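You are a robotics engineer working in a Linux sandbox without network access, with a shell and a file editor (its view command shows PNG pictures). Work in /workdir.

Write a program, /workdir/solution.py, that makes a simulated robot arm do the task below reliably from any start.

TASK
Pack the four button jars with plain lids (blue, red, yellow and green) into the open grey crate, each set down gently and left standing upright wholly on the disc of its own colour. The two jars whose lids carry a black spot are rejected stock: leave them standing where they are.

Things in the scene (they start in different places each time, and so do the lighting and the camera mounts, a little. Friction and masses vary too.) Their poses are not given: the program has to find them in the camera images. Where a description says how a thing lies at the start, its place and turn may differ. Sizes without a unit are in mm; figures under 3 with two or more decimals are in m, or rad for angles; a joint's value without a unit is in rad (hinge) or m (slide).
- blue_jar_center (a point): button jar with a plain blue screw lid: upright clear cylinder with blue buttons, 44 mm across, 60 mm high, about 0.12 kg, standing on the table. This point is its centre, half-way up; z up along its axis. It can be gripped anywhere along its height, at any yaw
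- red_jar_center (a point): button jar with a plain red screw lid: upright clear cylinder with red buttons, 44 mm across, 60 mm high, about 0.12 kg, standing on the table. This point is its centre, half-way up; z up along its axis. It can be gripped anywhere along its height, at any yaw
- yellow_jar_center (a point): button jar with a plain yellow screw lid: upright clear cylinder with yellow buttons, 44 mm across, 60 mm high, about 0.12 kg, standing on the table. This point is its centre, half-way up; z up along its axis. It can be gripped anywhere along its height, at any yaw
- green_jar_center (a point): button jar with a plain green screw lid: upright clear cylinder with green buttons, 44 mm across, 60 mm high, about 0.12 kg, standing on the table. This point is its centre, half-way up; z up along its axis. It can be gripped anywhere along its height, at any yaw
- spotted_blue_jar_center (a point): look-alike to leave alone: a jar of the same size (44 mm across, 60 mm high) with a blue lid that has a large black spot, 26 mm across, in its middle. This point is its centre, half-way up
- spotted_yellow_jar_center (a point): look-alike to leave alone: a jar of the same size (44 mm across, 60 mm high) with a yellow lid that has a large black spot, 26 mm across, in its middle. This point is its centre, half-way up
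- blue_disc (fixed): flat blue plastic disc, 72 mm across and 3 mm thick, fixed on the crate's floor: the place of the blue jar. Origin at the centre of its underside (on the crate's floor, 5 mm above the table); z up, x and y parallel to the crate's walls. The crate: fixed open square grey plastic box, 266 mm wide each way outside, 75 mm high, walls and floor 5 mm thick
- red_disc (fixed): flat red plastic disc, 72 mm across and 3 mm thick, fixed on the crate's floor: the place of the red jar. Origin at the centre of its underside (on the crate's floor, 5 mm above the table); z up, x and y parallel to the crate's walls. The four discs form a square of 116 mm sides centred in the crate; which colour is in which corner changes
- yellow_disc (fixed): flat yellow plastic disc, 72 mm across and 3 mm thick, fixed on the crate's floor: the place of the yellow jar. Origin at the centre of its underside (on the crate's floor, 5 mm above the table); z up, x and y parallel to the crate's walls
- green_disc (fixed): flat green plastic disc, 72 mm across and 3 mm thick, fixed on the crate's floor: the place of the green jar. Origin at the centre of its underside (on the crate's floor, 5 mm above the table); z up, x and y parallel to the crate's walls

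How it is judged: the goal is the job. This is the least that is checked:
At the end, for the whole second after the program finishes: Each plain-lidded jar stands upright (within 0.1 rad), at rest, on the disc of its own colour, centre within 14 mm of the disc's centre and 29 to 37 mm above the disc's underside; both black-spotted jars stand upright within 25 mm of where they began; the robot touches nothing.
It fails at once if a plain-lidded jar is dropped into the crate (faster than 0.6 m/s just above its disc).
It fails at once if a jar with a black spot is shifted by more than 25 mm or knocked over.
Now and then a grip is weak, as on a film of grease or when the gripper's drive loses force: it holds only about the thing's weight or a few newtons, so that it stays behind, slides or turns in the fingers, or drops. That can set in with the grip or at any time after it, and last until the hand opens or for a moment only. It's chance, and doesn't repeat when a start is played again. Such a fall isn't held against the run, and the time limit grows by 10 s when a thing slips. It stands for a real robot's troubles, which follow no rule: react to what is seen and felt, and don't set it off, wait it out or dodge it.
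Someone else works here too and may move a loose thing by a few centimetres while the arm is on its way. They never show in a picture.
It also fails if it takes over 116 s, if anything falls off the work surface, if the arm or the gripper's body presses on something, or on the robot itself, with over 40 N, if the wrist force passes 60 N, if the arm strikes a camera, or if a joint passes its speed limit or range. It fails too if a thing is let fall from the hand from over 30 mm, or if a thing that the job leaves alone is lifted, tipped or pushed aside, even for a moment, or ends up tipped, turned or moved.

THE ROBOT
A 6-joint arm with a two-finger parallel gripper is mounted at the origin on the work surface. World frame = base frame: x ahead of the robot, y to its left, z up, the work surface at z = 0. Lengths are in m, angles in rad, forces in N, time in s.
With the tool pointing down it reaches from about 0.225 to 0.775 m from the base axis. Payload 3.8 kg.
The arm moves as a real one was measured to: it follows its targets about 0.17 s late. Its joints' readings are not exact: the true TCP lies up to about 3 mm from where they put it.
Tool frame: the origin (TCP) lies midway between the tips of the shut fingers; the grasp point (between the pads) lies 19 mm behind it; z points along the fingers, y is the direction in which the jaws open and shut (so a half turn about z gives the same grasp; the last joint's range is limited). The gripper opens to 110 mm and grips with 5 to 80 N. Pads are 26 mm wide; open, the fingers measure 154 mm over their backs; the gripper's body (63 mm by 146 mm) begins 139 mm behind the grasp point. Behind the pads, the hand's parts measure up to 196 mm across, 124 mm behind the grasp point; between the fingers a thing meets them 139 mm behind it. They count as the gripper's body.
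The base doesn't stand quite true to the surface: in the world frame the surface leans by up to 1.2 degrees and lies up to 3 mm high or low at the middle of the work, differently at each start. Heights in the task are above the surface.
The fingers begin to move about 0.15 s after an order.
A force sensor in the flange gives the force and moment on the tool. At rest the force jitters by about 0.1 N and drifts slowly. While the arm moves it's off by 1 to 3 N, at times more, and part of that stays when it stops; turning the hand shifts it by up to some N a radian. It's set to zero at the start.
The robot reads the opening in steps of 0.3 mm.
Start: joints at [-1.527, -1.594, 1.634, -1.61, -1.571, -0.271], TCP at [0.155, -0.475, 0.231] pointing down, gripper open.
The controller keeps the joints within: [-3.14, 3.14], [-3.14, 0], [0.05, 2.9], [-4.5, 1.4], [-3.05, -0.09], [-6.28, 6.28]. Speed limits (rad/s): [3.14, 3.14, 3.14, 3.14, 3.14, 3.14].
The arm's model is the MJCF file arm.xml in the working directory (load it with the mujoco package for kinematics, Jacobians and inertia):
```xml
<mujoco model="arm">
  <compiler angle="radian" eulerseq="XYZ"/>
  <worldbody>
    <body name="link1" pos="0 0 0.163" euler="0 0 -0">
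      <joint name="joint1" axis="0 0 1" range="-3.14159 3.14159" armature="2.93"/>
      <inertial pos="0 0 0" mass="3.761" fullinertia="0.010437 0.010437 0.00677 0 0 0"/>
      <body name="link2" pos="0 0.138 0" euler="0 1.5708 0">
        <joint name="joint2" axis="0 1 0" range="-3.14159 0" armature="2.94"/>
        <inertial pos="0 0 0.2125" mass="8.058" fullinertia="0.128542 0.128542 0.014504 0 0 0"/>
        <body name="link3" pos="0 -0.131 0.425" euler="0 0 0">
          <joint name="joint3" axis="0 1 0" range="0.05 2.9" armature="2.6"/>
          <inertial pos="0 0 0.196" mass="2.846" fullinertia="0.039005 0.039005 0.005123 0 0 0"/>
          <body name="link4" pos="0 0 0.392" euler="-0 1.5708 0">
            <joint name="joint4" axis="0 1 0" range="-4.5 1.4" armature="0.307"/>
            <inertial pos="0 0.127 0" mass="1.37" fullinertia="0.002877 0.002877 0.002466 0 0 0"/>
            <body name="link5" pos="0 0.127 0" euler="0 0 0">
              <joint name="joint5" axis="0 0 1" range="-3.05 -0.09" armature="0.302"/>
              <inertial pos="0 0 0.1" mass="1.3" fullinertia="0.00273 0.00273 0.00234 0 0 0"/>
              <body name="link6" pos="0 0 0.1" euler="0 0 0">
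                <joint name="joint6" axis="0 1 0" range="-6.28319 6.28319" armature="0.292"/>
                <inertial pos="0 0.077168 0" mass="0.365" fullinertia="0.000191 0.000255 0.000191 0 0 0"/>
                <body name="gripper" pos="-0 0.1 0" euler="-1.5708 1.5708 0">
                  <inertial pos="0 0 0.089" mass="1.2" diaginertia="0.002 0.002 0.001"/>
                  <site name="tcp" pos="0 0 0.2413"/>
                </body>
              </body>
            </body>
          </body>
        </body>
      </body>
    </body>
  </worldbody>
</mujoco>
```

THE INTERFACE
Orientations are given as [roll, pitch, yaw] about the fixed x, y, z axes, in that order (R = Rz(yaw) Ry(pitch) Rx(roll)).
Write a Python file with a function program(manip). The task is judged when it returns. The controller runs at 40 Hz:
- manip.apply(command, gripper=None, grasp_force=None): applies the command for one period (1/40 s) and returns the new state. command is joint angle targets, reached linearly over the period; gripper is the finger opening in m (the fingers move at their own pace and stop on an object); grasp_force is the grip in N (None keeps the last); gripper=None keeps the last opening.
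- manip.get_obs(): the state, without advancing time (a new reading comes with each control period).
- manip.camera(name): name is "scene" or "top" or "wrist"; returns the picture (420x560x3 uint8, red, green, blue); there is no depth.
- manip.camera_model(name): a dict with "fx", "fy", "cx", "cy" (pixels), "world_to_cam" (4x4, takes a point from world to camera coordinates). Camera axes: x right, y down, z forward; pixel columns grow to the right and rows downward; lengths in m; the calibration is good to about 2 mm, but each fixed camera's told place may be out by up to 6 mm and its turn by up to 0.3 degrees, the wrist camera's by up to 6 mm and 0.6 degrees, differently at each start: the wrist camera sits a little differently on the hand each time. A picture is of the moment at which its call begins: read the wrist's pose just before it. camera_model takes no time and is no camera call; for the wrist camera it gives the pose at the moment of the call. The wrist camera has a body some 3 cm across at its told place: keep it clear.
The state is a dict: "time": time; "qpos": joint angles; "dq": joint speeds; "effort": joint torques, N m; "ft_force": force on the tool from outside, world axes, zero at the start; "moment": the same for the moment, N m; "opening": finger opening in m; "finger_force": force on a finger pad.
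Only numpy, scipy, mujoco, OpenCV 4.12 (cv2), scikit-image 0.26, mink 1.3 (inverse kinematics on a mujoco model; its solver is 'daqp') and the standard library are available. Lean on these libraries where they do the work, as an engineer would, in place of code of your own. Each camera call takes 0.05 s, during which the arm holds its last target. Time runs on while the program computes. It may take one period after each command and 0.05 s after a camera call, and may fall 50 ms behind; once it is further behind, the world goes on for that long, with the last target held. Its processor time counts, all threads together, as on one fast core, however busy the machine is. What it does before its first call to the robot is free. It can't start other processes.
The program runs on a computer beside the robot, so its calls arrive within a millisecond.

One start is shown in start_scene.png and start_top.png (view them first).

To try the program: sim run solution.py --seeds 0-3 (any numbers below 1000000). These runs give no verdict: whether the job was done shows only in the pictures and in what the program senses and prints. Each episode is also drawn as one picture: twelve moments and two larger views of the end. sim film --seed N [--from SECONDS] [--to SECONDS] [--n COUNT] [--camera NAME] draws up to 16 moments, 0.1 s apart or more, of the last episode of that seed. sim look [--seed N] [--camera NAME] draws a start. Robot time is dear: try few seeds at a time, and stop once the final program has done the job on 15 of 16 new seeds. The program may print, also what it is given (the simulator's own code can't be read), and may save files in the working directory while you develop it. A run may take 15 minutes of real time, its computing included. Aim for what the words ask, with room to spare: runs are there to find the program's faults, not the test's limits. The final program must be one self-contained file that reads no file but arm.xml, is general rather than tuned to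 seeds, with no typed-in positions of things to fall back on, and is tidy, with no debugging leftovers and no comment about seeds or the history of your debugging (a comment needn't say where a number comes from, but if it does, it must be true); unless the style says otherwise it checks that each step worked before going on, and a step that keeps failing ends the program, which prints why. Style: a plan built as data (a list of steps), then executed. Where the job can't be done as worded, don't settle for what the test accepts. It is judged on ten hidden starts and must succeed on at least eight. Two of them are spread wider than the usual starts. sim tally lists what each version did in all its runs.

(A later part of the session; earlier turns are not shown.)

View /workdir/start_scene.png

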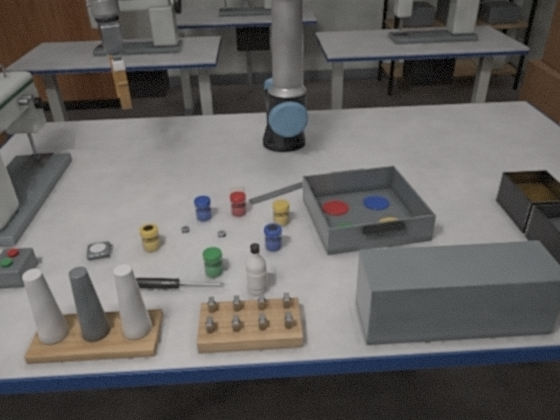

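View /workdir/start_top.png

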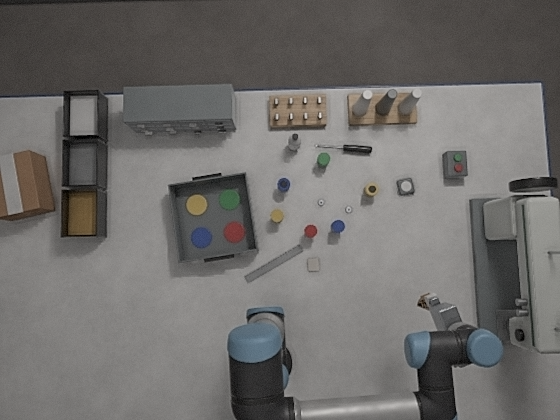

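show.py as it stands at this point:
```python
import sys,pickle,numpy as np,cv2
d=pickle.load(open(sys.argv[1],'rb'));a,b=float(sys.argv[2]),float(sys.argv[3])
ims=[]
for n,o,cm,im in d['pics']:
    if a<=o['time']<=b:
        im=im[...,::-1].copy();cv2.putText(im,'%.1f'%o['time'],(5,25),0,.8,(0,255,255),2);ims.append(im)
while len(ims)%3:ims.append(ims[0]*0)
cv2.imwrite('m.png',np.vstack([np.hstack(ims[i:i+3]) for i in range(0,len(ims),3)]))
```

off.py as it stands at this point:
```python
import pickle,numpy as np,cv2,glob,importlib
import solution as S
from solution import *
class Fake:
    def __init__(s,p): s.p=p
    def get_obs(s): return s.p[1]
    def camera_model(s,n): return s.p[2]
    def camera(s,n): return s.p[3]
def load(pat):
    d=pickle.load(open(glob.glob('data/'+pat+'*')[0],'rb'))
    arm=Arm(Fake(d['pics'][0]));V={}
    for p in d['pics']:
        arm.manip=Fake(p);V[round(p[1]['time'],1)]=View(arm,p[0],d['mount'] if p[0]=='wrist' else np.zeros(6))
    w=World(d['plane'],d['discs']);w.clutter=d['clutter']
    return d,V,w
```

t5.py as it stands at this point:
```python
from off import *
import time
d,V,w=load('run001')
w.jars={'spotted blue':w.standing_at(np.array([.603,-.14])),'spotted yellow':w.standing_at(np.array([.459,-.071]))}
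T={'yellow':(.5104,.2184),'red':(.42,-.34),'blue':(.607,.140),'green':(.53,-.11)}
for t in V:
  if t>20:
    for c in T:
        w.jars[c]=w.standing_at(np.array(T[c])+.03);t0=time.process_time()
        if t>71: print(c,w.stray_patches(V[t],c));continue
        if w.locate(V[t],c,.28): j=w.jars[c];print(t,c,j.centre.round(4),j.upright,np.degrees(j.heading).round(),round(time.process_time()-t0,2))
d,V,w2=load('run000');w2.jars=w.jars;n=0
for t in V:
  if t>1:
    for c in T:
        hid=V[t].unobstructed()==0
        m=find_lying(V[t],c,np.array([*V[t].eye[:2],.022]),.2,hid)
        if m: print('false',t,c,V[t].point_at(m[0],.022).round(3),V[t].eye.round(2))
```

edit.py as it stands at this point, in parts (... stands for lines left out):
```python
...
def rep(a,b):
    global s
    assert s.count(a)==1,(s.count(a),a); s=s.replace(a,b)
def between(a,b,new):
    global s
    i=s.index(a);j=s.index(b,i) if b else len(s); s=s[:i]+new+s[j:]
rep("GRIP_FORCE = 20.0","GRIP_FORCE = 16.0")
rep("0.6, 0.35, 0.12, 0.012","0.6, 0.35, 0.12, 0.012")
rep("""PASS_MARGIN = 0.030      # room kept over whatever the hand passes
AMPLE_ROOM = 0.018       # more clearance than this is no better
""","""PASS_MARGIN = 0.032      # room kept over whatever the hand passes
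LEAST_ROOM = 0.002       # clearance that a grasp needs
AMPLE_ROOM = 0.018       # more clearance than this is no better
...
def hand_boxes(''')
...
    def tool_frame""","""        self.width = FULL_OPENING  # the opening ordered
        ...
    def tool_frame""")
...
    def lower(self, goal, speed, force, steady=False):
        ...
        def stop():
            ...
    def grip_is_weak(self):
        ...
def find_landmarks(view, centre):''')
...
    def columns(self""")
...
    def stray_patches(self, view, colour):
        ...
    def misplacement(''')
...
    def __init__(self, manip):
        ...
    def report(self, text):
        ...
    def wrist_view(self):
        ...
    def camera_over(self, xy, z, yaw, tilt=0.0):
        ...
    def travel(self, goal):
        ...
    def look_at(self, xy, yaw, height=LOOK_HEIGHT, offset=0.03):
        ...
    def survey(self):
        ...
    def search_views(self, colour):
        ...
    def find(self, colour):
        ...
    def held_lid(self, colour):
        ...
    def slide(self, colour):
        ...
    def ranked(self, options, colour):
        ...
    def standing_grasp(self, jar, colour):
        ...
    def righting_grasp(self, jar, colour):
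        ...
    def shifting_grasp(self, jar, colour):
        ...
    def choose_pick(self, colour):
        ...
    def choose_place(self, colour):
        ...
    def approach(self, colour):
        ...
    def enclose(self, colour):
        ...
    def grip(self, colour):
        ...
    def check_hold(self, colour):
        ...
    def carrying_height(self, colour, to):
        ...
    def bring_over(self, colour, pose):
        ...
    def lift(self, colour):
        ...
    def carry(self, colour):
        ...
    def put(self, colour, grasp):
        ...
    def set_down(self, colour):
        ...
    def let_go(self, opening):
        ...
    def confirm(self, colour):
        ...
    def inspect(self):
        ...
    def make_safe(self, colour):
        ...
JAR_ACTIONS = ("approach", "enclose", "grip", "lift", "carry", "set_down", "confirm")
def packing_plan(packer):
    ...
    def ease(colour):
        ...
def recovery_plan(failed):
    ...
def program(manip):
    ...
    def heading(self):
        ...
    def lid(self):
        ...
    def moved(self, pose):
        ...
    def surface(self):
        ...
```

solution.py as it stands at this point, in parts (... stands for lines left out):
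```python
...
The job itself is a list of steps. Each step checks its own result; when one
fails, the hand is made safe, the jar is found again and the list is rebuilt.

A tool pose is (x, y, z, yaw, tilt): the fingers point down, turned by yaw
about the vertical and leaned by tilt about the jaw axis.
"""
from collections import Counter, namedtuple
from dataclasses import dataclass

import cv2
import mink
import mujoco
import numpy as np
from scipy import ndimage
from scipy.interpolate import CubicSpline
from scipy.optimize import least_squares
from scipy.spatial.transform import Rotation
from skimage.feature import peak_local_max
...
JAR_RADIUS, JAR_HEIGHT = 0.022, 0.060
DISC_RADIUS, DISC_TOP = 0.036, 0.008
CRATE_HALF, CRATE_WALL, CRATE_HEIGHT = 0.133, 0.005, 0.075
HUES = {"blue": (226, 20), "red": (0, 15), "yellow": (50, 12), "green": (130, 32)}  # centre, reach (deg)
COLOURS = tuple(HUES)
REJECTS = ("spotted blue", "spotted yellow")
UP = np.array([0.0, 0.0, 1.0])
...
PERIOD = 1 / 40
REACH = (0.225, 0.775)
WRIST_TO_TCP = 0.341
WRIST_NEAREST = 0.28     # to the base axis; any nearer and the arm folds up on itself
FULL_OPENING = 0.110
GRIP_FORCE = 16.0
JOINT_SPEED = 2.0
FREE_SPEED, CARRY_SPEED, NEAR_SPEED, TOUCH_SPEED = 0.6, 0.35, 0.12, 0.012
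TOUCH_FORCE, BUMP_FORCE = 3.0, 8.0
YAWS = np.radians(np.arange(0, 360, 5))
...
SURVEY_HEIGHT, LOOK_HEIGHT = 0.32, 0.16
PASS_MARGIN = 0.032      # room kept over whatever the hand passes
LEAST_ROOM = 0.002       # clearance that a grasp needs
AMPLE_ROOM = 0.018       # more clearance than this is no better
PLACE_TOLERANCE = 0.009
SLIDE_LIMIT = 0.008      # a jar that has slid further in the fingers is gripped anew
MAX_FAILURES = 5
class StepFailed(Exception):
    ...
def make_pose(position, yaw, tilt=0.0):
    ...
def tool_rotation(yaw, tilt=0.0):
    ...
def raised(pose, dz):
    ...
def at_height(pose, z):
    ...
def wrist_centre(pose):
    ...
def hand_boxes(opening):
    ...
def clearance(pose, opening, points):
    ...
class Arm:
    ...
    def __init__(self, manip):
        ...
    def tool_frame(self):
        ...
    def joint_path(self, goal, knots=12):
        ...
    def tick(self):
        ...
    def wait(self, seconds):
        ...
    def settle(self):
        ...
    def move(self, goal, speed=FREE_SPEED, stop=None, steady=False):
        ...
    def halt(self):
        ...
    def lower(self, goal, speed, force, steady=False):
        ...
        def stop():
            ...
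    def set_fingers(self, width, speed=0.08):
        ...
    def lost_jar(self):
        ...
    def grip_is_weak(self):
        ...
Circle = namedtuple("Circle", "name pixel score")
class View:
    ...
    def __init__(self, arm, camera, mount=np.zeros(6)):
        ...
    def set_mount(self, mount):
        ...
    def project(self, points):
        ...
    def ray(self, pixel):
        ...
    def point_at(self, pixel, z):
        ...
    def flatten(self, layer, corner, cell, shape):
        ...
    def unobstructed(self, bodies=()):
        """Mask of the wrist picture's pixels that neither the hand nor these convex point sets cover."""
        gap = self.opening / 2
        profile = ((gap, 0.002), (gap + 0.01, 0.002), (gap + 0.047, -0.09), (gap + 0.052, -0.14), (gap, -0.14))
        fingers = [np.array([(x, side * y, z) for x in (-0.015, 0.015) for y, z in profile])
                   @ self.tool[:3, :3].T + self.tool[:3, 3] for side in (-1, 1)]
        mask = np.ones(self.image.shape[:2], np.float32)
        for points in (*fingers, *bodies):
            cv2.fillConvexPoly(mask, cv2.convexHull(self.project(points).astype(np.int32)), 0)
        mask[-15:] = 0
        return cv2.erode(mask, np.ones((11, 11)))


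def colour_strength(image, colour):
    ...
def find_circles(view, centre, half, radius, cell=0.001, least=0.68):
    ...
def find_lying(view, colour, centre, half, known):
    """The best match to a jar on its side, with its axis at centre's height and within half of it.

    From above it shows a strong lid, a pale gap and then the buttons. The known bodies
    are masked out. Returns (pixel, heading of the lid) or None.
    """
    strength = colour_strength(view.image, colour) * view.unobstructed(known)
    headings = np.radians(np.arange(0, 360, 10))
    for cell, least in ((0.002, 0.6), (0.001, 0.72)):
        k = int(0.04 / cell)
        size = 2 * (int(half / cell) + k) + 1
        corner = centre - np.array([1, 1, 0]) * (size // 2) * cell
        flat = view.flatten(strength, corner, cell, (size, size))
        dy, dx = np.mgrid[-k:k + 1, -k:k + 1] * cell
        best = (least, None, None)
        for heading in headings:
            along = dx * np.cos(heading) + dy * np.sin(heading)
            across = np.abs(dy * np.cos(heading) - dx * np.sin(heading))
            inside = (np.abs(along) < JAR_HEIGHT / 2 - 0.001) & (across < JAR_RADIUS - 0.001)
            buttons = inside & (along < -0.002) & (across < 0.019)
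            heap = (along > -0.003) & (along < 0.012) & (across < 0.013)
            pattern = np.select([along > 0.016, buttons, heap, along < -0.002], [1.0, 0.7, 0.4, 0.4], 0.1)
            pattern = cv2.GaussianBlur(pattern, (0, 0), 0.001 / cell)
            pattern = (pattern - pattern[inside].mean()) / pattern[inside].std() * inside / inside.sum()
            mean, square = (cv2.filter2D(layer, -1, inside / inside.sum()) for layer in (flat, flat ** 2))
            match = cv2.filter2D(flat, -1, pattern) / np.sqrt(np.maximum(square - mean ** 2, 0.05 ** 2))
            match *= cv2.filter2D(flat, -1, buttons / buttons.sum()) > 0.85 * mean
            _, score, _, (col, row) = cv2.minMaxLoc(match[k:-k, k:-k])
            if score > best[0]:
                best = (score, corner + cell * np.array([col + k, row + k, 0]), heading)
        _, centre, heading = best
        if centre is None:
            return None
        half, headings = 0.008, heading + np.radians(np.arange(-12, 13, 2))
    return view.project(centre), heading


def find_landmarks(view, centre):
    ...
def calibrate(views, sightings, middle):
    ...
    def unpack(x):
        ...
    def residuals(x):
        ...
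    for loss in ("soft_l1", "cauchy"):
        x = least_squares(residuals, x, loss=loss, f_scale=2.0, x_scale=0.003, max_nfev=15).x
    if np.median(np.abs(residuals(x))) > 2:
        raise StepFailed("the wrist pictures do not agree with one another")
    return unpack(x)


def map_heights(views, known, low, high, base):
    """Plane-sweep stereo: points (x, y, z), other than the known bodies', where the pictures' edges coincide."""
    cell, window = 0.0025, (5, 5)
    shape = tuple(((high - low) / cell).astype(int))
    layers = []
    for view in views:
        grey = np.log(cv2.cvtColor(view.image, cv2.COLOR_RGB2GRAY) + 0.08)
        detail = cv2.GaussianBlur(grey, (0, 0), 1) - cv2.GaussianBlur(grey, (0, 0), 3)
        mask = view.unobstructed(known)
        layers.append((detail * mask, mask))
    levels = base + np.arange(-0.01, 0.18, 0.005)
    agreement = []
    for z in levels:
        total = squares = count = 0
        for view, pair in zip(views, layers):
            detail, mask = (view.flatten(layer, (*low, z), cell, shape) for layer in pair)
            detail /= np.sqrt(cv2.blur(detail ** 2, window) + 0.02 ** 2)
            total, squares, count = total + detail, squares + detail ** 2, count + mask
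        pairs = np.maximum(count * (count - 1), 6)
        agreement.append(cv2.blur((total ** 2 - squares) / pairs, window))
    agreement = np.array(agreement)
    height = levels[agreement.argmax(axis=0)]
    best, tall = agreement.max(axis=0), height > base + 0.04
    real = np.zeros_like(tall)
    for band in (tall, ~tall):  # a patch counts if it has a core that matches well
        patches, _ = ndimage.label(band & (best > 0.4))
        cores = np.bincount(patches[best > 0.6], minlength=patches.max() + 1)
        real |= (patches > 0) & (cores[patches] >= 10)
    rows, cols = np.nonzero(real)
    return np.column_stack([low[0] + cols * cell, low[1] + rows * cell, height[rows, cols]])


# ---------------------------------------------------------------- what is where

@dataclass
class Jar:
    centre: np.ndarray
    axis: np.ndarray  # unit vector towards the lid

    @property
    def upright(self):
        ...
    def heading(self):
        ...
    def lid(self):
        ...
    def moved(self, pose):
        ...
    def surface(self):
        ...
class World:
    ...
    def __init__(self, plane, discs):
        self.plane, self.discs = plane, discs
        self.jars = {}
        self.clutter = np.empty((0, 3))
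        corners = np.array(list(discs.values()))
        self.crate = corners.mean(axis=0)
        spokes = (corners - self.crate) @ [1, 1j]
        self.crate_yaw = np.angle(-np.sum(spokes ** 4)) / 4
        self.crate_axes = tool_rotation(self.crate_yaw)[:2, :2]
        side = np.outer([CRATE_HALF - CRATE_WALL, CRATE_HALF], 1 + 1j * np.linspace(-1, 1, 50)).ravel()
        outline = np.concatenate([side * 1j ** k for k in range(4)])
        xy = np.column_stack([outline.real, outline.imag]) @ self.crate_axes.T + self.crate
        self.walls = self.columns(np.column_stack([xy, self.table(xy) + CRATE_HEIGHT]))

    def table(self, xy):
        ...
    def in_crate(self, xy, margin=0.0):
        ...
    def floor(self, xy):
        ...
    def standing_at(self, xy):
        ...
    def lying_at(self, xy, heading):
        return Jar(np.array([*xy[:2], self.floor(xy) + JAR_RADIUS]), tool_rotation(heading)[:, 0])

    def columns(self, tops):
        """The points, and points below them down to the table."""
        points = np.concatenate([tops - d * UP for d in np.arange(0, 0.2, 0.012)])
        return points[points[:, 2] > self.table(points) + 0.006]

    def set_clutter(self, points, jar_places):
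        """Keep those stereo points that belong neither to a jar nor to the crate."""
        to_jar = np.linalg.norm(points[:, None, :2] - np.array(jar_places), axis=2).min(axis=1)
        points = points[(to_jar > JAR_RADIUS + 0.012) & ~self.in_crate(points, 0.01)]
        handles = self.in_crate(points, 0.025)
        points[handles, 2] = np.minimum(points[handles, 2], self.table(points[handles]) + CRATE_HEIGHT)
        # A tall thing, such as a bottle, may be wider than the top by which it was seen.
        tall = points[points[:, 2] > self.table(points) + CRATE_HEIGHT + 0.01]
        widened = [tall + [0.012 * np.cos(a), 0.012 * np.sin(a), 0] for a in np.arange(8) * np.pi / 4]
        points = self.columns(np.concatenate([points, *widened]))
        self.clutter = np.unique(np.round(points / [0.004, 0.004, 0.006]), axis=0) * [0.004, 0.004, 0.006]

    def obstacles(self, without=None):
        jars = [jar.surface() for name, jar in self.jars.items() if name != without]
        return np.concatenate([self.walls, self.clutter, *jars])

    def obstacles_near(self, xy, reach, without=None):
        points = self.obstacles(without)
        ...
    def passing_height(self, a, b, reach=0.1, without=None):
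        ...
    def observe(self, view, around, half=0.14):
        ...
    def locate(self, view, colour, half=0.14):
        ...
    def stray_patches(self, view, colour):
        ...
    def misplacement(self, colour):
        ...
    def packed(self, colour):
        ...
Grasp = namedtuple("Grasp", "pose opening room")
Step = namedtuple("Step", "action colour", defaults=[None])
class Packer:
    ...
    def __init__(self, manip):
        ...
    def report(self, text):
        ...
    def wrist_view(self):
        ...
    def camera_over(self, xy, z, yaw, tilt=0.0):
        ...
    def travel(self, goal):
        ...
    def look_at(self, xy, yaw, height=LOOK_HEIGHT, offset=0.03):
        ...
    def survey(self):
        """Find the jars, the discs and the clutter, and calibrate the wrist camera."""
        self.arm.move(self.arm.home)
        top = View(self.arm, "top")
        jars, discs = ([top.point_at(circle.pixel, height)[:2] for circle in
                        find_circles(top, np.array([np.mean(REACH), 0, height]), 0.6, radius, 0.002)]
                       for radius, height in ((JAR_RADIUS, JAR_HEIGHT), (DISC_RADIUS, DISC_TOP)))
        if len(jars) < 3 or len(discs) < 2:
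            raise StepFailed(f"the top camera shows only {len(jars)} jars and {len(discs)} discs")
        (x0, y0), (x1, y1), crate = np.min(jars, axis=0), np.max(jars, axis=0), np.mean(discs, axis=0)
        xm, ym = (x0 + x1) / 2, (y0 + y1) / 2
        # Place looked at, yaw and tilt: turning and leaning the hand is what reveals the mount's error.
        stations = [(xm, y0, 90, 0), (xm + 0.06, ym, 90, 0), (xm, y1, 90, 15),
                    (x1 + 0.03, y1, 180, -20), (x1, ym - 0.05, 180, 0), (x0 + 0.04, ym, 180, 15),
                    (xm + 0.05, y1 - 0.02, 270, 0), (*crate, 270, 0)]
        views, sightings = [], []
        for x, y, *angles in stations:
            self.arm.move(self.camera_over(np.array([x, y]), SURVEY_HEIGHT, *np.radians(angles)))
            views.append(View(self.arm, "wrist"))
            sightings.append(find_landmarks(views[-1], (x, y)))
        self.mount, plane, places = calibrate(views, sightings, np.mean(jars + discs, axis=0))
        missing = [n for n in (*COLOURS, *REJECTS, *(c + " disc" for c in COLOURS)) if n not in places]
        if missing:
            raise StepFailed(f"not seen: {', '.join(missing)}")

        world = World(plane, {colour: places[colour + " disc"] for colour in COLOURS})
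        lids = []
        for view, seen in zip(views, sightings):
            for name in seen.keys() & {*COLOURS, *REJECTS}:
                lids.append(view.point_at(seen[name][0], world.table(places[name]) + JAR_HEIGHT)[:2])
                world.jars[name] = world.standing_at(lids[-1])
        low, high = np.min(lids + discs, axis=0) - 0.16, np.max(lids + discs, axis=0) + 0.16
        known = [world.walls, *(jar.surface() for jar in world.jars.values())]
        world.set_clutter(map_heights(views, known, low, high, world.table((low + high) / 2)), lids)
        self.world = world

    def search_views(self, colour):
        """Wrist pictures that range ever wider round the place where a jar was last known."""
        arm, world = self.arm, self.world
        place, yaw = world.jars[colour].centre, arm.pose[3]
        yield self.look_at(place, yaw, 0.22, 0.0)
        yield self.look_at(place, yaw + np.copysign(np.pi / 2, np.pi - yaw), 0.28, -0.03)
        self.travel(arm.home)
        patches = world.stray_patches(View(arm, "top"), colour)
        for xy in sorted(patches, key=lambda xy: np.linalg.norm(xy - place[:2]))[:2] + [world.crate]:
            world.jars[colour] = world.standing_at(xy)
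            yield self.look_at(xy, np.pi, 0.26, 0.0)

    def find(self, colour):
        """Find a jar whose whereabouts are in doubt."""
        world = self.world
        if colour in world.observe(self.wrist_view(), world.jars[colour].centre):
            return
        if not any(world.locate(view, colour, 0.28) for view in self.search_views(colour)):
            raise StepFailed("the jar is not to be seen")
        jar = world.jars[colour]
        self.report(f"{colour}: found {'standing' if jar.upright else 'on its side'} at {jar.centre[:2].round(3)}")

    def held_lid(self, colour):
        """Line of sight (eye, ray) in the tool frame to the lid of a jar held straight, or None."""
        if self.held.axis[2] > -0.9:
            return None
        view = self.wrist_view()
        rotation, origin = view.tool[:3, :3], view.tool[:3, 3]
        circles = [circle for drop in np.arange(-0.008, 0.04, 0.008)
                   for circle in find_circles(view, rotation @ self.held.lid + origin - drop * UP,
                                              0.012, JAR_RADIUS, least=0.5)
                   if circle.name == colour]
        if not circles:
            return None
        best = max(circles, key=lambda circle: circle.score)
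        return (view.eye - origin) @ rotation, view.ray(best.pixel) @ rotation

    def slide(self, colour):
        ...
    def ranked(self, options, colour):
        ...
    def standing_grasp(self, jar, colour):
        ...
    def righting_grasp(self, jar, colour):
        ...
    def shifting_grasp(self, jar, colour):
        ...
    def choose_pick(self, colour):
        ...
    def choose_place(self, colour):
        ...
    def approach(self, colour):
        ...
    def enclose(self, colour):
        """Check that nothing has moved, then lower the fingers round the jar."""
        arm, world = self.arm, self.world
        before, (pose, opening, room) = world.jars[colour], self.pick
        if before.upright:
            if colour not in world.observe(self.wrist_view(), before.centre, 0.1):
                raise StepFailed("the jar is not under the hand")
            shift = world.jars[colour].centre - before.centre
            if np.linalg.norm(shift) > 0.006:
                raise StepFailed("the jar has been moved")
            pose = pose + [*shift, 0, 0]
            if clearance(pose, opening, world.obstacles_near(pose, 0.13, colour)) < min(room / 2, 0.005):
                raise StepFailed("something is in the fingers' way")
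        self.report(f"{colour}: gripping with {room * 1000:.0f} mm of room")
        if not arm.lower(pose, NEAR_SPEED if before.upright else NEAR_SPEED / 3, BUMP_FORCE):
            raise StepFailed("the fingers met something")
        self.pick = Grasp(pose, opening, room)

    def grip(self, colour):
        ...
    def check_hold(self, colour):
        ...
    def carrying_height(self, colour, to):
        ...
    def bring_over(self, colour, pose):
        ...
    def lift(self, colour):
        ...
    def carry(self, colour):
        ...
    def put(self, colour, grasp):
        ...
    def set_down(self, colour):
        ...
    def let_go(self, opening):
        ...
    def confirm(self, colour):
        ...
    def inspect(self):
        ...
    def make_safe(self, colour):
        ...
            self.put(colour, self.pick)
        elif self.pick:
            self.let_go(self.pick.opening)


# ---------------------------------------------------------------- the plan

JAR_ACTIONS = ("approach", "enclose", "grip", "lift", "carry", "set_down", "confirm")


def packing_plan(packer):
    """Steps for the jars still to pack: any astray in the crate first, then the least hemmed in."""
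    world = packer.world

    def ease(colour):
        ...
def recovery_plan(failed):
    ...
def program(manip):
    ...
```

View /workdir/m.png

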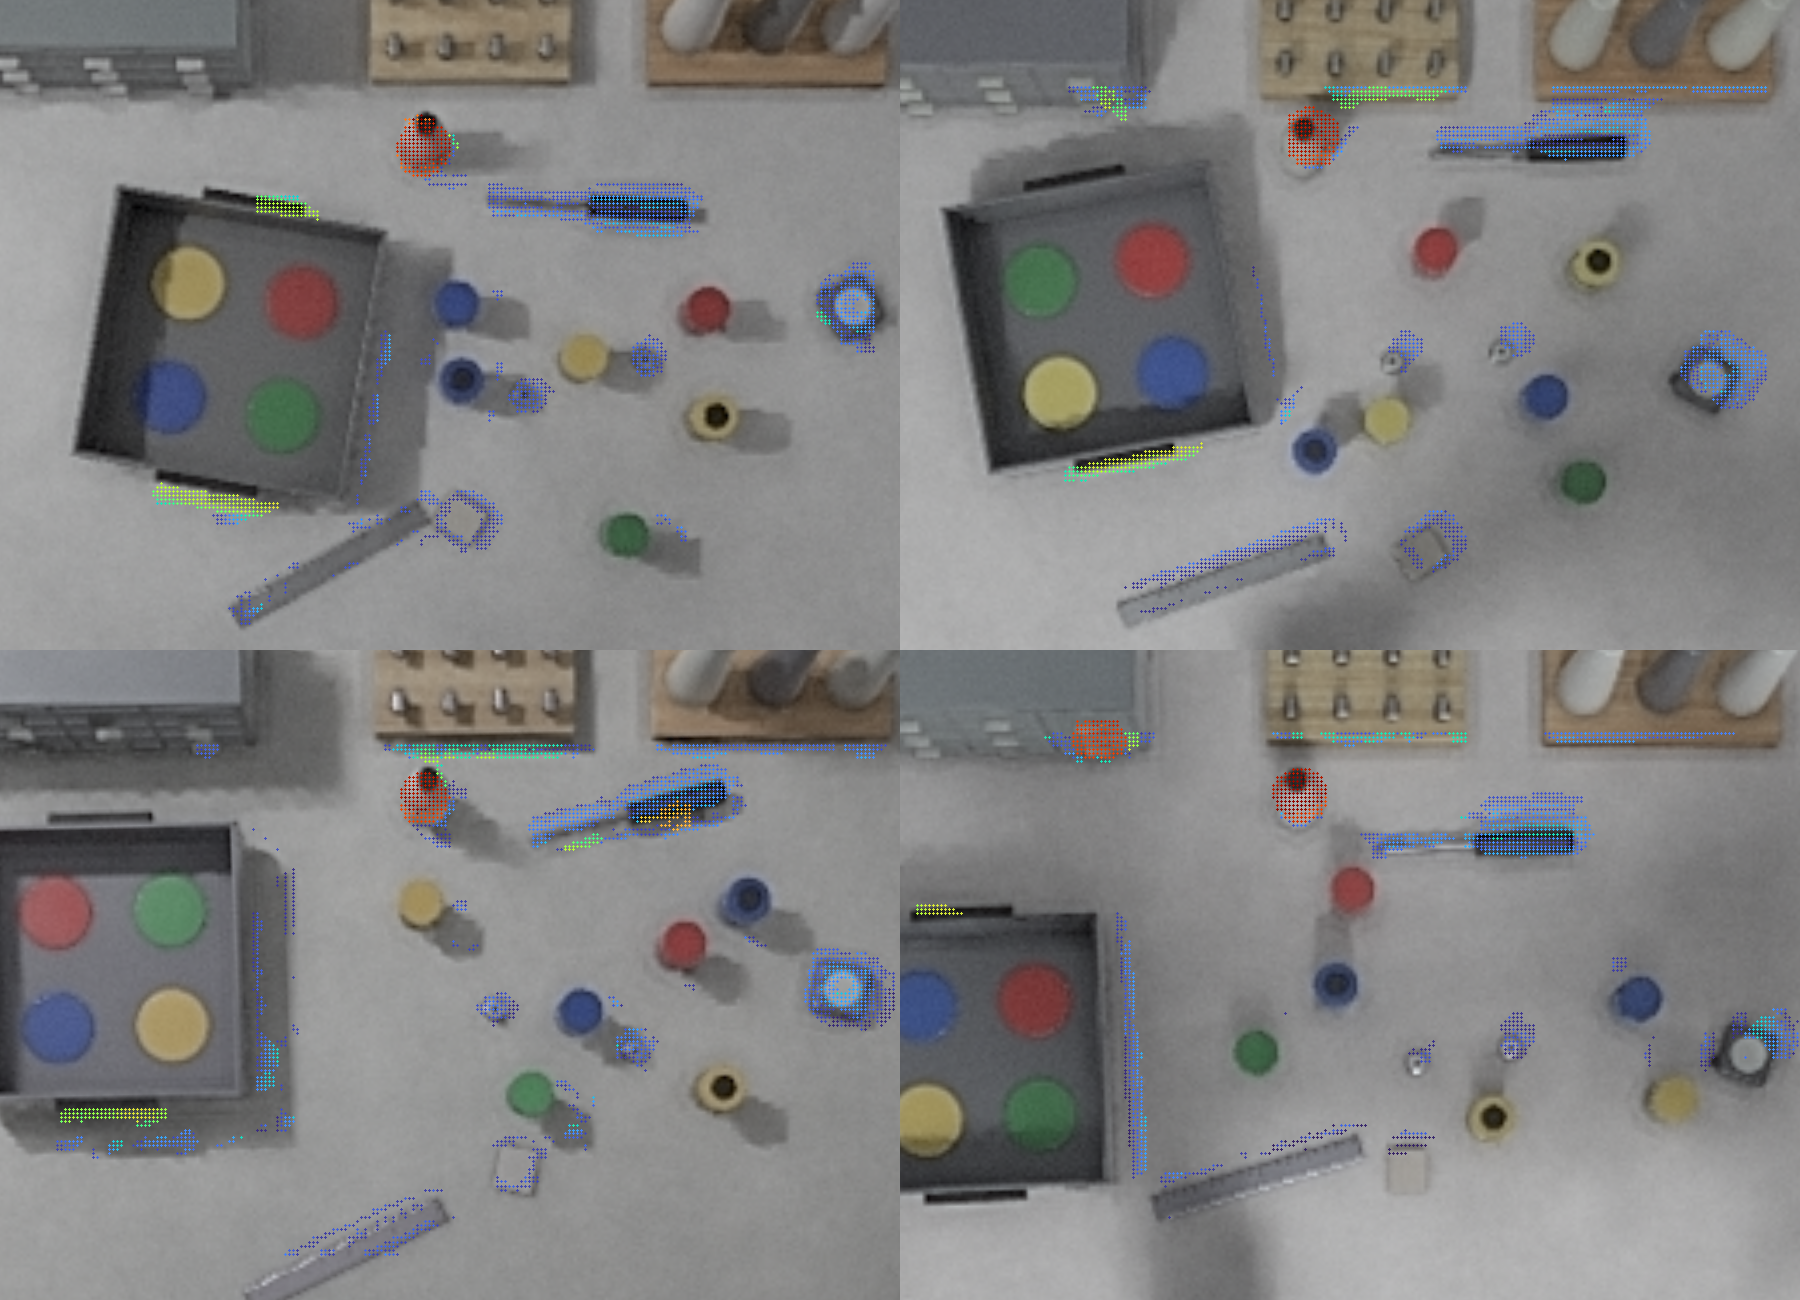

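```bash
cd /workdir; cat > edit4.py <<'E'
exec(open('edit.py').read().split("rep(\"GRIP_FORCE")[0])
rep("def map_heights(views, known, low, high, base):","def map_heights(views, known, low, high, table):")
rep("levels = base + np","levels = table((low + high) / 2) + np")
between("    height = levels[agreement","\n\n# ---------------------------------------------------------------- what is",'''    best = agreement.max(axis=0)
    points = np.dstack([low + cell * np.dstack(np.indices(best.shape)[::-1]), levels[agreement.argmax(axis=0)]])
    height = points[..., 2] - table(points)
    real = np.zeros(best.shape, bool)
    for band in ((height > 0.008) & (height <= 0.04), height > 0.04):
        patches, count = ndimage.label(band & (best > 0.4))
        cores = np.bincount(patches[best > 0.6], minlength=count + 1)
        real |= (patches > 0) & (cores[patches] >= 10)  # a patch counts if it has a core that matches well
    return points[real]
''')
rep("world.table((low + high) / 2)), lids)","world.table), lids)")
open('solution.py','w').write(s)
E
python edit4.py
cat > h2.py <<'E'
_survey=Packer.survey
def survey(p):
    _survey(p);w=p.world
    lay(p,'red',(.42,-.34),np.radians(200))
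    xy=w.crate+[0,0];lay(p,'blue',xy,np.radians(110))
    for c in('red','blue'):
        w.jars[c]=w.standing_at(w.jars[c].centre+.03);p.find(c)
Packer.survey=survey
E
cat > h3.py <<'E'
_carry=Packer.carry;_when={'yellow':45,'red':38,'green':25}
def carry(p,c):
    n=[_when.pop(c,None)];a=p.arm
    if n[0] is None: return _carry(p,c)
    def tick():
        n[0]-=1
        a.state=a.manip.apply(a.target,.05 if -7<n[0]<=0 else a.width,GRIP_FORCE)
    a.tick=tick
    try:_carry(p,c)
    finally: del a.tick
Packer.carry=carry
E
cat solution.py lay.py h2.py wrap.py > dev.py; cat solution.py h3.py wrap.py > dev2.py; sim run dev.py --seeds 0; sim run dev2.py --seeds 5
```

```text
seed 0: ran (13.67 s, 0.84 s of it while the program computed)
  peaks (forces smoothed over 0.04 s; joint_speed as a share of its limit): {'wrist_N': 2.31, 'joint_speed': 0.59}
  printed:
    Traceback (most recent call last):
      File "/workdir/dev.py", line 1013, in program
        try: _program(m)
             ~~~~~~~~^^^
      File "/workdir/dev.py", line 964, in program
        getattr(packer, action)(*arguments)
        ~~~~~~~~~~~~~~~~~~~~~~~^^^^^^^^^^^^
      File "/workdir/dev.py", line 994, in survey
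        lay(p,'red',(.42,-.34),np.radians(200))
        ~~~^^^^^^^^^^^^^^^^^^^^^^^^^^^^^^^^^^^^
      File "/workdir/dev.py", line 982, in lay
        g=p.best_grasp(opts,w.obstacles_near(j.centre,.35,colour));print('lay',colour,g)
          ^^^^^^^^^^^^
    AttributeError: 'Packer' object has no attribute 'best_grasp'
    
    data/run006_2818.pkl [ 3.2  1.8  1.2 -4.4 -7.9 11.4] [-0.0012  0.0164  0.0001]
seed 0 drawn, picture: /workdir/pics/film_10_0.png
1 run
seed 5: ran (68.83 s, 9.61 s of it while the program computed)
  peaks (forces smoothed over 0.04 s; joint_speed as a share of its limit): {'wrist_N': 19.06, 'joint_speed': 0.6}
  printed:
      16.0 s  red: gripping with 21 mm of room
      20.7 s  carry red failed: the jar slipped out of the fingers
      30.0 s  red: found on its side at [ 0.796 -0.014]
      35.0 s  red: gripping with 37 mm of room
      36.9 s  enclose red failed: the fingers met something
      38.9 s  red: found on its side at [ 0.797 -0.014]
      42.8 s  red: gripping with 37 mm of room
      44.6 s  enclose red failed: the fingers met something
      46.6 s  red: found on its side at [ 0.797 -0.014]
      50.5 s  red: gripping with 37 mm of room
      52.4 s  enclose red failed: the fingers met something
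      54.3 s  red: found on its side at [ 0.797 -0.014]
      58.0 s  red: gripping with 37 mm of room
      59.9 s  enclose red failed: the fingers met something
      61.8 s  red: found on its side at [ 0.797 -0.014]
      65.6 s  red: gripping with 37 mm of room
      67.5 s  enclose red failed: the fingers met something
      67.5 s  giving up: enclose red has failed 5 times
    data/run007_8406.pkl [ 1.5 -4.8  2.8  0.4  0.3 20.1] [-0.0033  0.0222 -0.002 ]
seed 5 drawn, picture: /workdir/pics/film_11_5.png
1 run
```

```bash
cd /workdir; wc -l solution.py; python show.py data/run007* 19 39; python trace.py_ data/run007* 35.8 37 2; sim film --seed 5 --from 19.8 --to 23 --n 12 --camera scene
```

View /workdir/m.png

```text
976 solution.py
35.81 zc 51.5 [797.1 -14.7  54.9] F [ 1.5 -6.9  0.6] w 66.0 66.0 ff 0.0
35.86 zc 50.1 [797.1 -14.7  53.9] F [ 1.5 -6.6  0. ] w 66.0 66.0 ff 0.0
35.91 zc 48.6 [797.1 -14.7  52.7] F [ 1.5 -6.8  0.1] w 66.0 66.0 ff 0.0
35.96 zc 47.0 [797.1 -14.7  51.5] F [ 1.6 -6.7  0.5] w 66.0 66.0 ff 0.0
36.01 zc 45.3 [797.1 -14.7  50.1] F [ 1.6 -6.9  0.2] w 66.0 66.0 ff 0.0
36.06 zc 43.6 [797.1 -14.7  48.6] F [ 1.9 -6.4  0.1] w 66.0 66.0 ff 0.0
36.11 zc 41.8 [797.1 -14.7  47.1] F [ 2.1 -6.6  0.3] w 66.0 66.0 ff 0.0
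36.16 zc 39.9 [797.1 -14.7  45.4] F [ 1.9 -6.2  0.1] w 66.0 66.0 ff 0.0
36.21 zc 38.0 [797.1 -14.7  43.7] F [ 1.6 -6.8  0.5] w 66.0 66.0 ff 0.0
36.26 zc 36.0 [797.1 -14.7  41.9] F [ 1.6 -6.4  0.7] w 66.0 66.0 ff 0.0
36.31 zc 34.0 [797.1 -14.7  40. ] F [ 2.1 -6.   1. ] w 66.0 66.0 ff 0.0
36.36 zc 32.1 [797.1 -14.7  38.1] F [ 1.3 -6.9  0.8] w 66.0 66.0 ff 0.0
36.41 zc 30.1 [797.1 -14.7  36.2] F [ 2.  -7.3  0.5] w 66.0 66.0 ff 0.0
36.46 zc 28.2 [797.1 -14.7  34.3] F [ 1.7 -7.   0.3] w 66.0 66.0 ff 0.0
36.51 zc 26.3 [797.1 -14.7  32.3] F [ 1.7 -7.1  0.5] w 66.0 66.0 ff 0.0
36.56 zc 24.4 [797.1 -14.7  30.4] F [ 1.6 -7.5  0.3] w 66.0 66.0 ff 0.0
36.61 zc 22.6 [797.1 -14.7  28.5] F [ 0.9 -7.4  4.2] w 66.0 66.0 ff 2.1
36.66 zc 20.9 [797.4 -14.8  27.2] F [-1.  -6.4 10.9] w 66.0 66.0 ff 5.3
36.71 zc 26.6 [797.7 -14.8  26.1] F [-4.  -6.5 17.6] w 66.0 66.0 ff 8.7
36.76 zc 26.6 [797.9 -14.8  25.6] F [-5.4 -6.  20. ] w 66.0 66.0 ff 10.3
36.81 zc 26.6 [797.9 -14.8  26.4] F [-4.7 -6.7 14.9] w 66.0 66.0 ff 7.2
36.86 zc 26.6 [797.9 -14.8  27. ] F [-3.8 -6.7 10.9] w 66.0 66.0 ff 5.5
36.91 zc 26.6 [797.9 -14.8  27.2] F [-3.4 -6.7  9.3] w 66.0 66.0 ff 4.7
36.96 zc 26.7 [797.9 -14.8  27.4] F [-2.7 -6.6  8.5] w 66.0 66.0 ff 4.3
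picture: /workdir/pics/part_0_5.png
```

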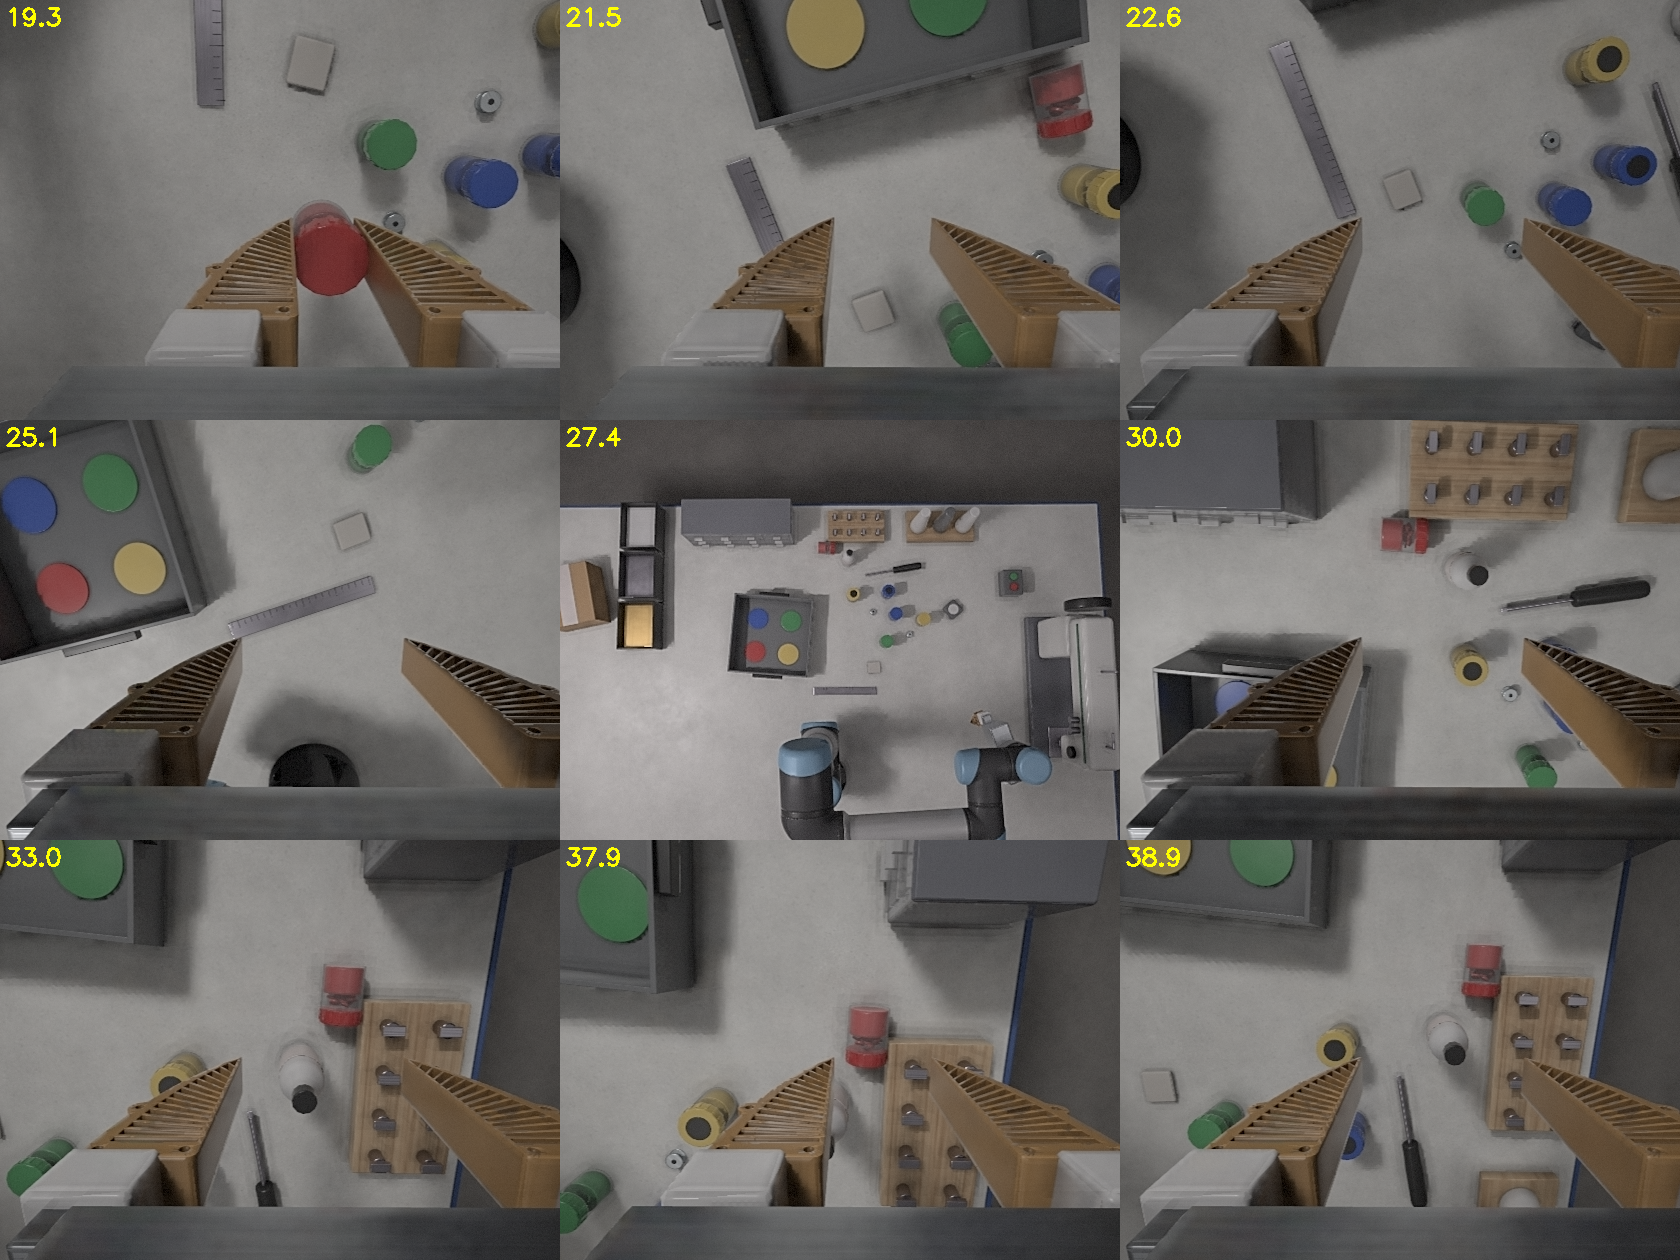

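```bash
cd /workdir; cat > edit5.py <<'E'
exec(open('edit.py').read().split("rep(\"GRIP_FORCE")[0])
between("        fingers = [np.array([(x, side","        return cv2.erode",'''        hand = [[(x, side * y, z) for x in (-0.015, 0.015) for y, z in profile] for side in (-1, 1)]
        hand.append(list(product((-0.032, 0.032), (-0.075, 0.075), (-0.158, -0.18))))
        mask = np.ones(self.image.shape[:2], np.float32)
        for points in (*(part @ self.tool[:3, :3].T + self.tool[:3, 3] for part in hand), *bodies):
            cv2.fillConvexPoly(mask, cv2.convexHull(self.project(points).astype(np.int32)), 0)
''')
rep("from dataclasses import dataclass\n","from dataclasses import dataclass\nfrom itertools import product\n")
rep("((0.002, 0.6), (0.001, 0.72))","((0.003, 0.55), (0.001, 0.7))")
rep("        self.clutter = np.empty((0, 3))\n","        self.clutter = np.empty((0, 3))\n        self.mapped = []  # corners of the areas whose clutter is known\n")
between("    def set_clutter","        points = points[(to_jar",'''    def map_clutter(self, views, places, jar_places):
        """Add what the pictures show round these places, other than the crate and the jars."""
        low, high = np.min(places, axis=0), np.max(places, axis=0)
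        self.mapped.append((low - 0.05, high + 0.05))
        known = [self.walls, *(jar.surface() for jar in self.jars.values())]
        points = map_heights(views, known, low - 0.16, high + 0.16, self.table)
        to_jar = np.linalg.norm(points[:, None, :2] - np.array(jar_places), axis=2).min(axis=1)
''')
between("        points = self.columns(np.concatenate([points, *widened]))","    def obstacles(self",'''        self.add_clutter(np.concatenate([points, *widened]))

    def add_clutter(self, tops):
        grid = np.array([0.004, 0.004, 0.006])
        self.clutter = np.unique(np.round(np.concatenate([self.clutter, self.columns(tops)]) / grid), axis=0) * grid

    def is_mapped(self, xy):
        return self.in_crate(xy) or any(np.all((low < xy[:2]) & (xy[:2] < high)) for low, high in self.mapped)

''')
between("        low, high = np.min(lids + discs","        self.world = world","        world.map_clutter(views, lids + discs, lids)\n")
between("        place, yaw = world.jars[colour].centre, arm.pose[3]","    def find(self",'''        last = world.jars[colour].centre[:2]
        yield self.look_at(last, arm.pose[3], 0.22, 0.0)
        for parked in (False, True):
            if parked:
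                self.travel(arm.home)
            patches = world.stray_patches(View(arm, "top"), colour)
            for xy in sorted(patches, key=lambda xy: np.linalg.norm(xy - last))[:2] + [world.crate]:
                world.jars[colour] = world.standing_at(xy)
                yield self.look_at(xy, np.pi, 0.24, 0.0)
        world.jars[colour] = world.standing_at(last)

''')
rep('''    def held_lid(self''','''    def map_round(self, colour):
        """Map the clutter round a jar that has strayed from the known area."""
        world = self.world
        place = world.jars[colour].centre[:2]
        if not world.is_mapped(place):
            yaw = self.arm.pose[3]
            views = [self.wrist_view()] + [self.look_at(place + tool_rotation(yaw)[:2, :2] @ shift, yaw, 0.24, 0.0)
                                           for shift in ((0.02, 0.08), (-0.05, 0.0), (0.02, -0.08))]
            world.map_clutter(views, [place], [jar.centre[:2] for jar in world.jars.values()])

    def held_lid(self''')
rep('''            raise StepFailed("the fingers met something")''','''            tips = [(x, side * (opening / 2 + 0.011), 0) for x, side in product((-0.01, 0, 0.01), (-1, 1))]
            world.add_clutter(arm.pose[:3] + tips @ tool_rotation(*pose[3:]).T)
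            raise StepFailed("the fingers met something")''')
rep('JAR_ACTIONS = ("approach"','JAR_ACTIONS = ("map_round", "approach"')
open('solution.py','w').write(s)
E
python edit5.py; sed -i "s/g=p.best_grasp(opts,w.obstacles_near(j.centre,.35,colour))/g=next(p.ranked(opts,colour))/" lay.py
cat > t11.py <<'E'
from off import *
import time
ims=[]
for r,t in(('run007',30.0),('run001',67.0)):
    d,V,w=load(r);v=V[t];ims.append(v.image[...,::-1]*(.4+.6*v.unobstructed())[...,None]*255)
cv2.imwrite('m.png',np.hstack(ims).astype(np.uint8))
E
python t11.py; python t5.py 2>&1 | grep -v -i "error\|^ \|Trace"; grep -c "" solution.py; grep -n "^def \|^class " solution.py
```

View /workdir/m.png

```text
28.1 yellow [0.5146 0.2144 0.034 ] False -56.0 0.48
30.1 yellow [0.5144 0.2145 0.034 ] False -56.0 0.44
46.4 red [ 0.4189 -0.346   0.0164] False -90.0 0.41
46.4 green [ 0.5307 -0.1107  0.0283] True 0.0 0.07
48.4 red [ 0.42   -0.346   0.0164] False -88.0 0.41
67.0 blue [0.6077 0.1359 0.0294] False -90.0 0.42
67.0 green [ 0.5307 -0.1131  0.0282] True 0.0 0.07
69.0 yellow [0.5121 0.2179 0.0341] False -58.0 0.44
69.0 blue [0.608  0.1358 0.0294] False -90.0 0.38
yellow []
red [array([ 0.42234724, -0.34569255])]
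blue []
green [array([ 0.53587648, -0.10997422])]
999
56:class StepFailed(Exception):
62:def make_pose(position, yaw, tilt=0.0):
66:def tool_rotation(yaw, tilt=0.0):
70:def raised(pose, dz):
74:def at_height(pose, z):
78:def wrist_centre(pose):
82:def hand_boxes(opening):
97:def clearance(pose, opening, points):
106:class Arm:
225:class View:
278:def colour_strength(image, colour):
285:def find_circles(view, centre, half, radius, cell=0.001, least=0.68):
322:def find_lying(view, colour, centre, half, known):
359:def find_landmarks(view, centre):
368:def calibrate(views, sightings, middle):
400:def map_heights(views, known, low, high, table):
435:class Jar:
465:class World:
595:class Packer:
954:def packing_plan(packer):
968:def recovery_plan(failed):
977:def program(manip):
```

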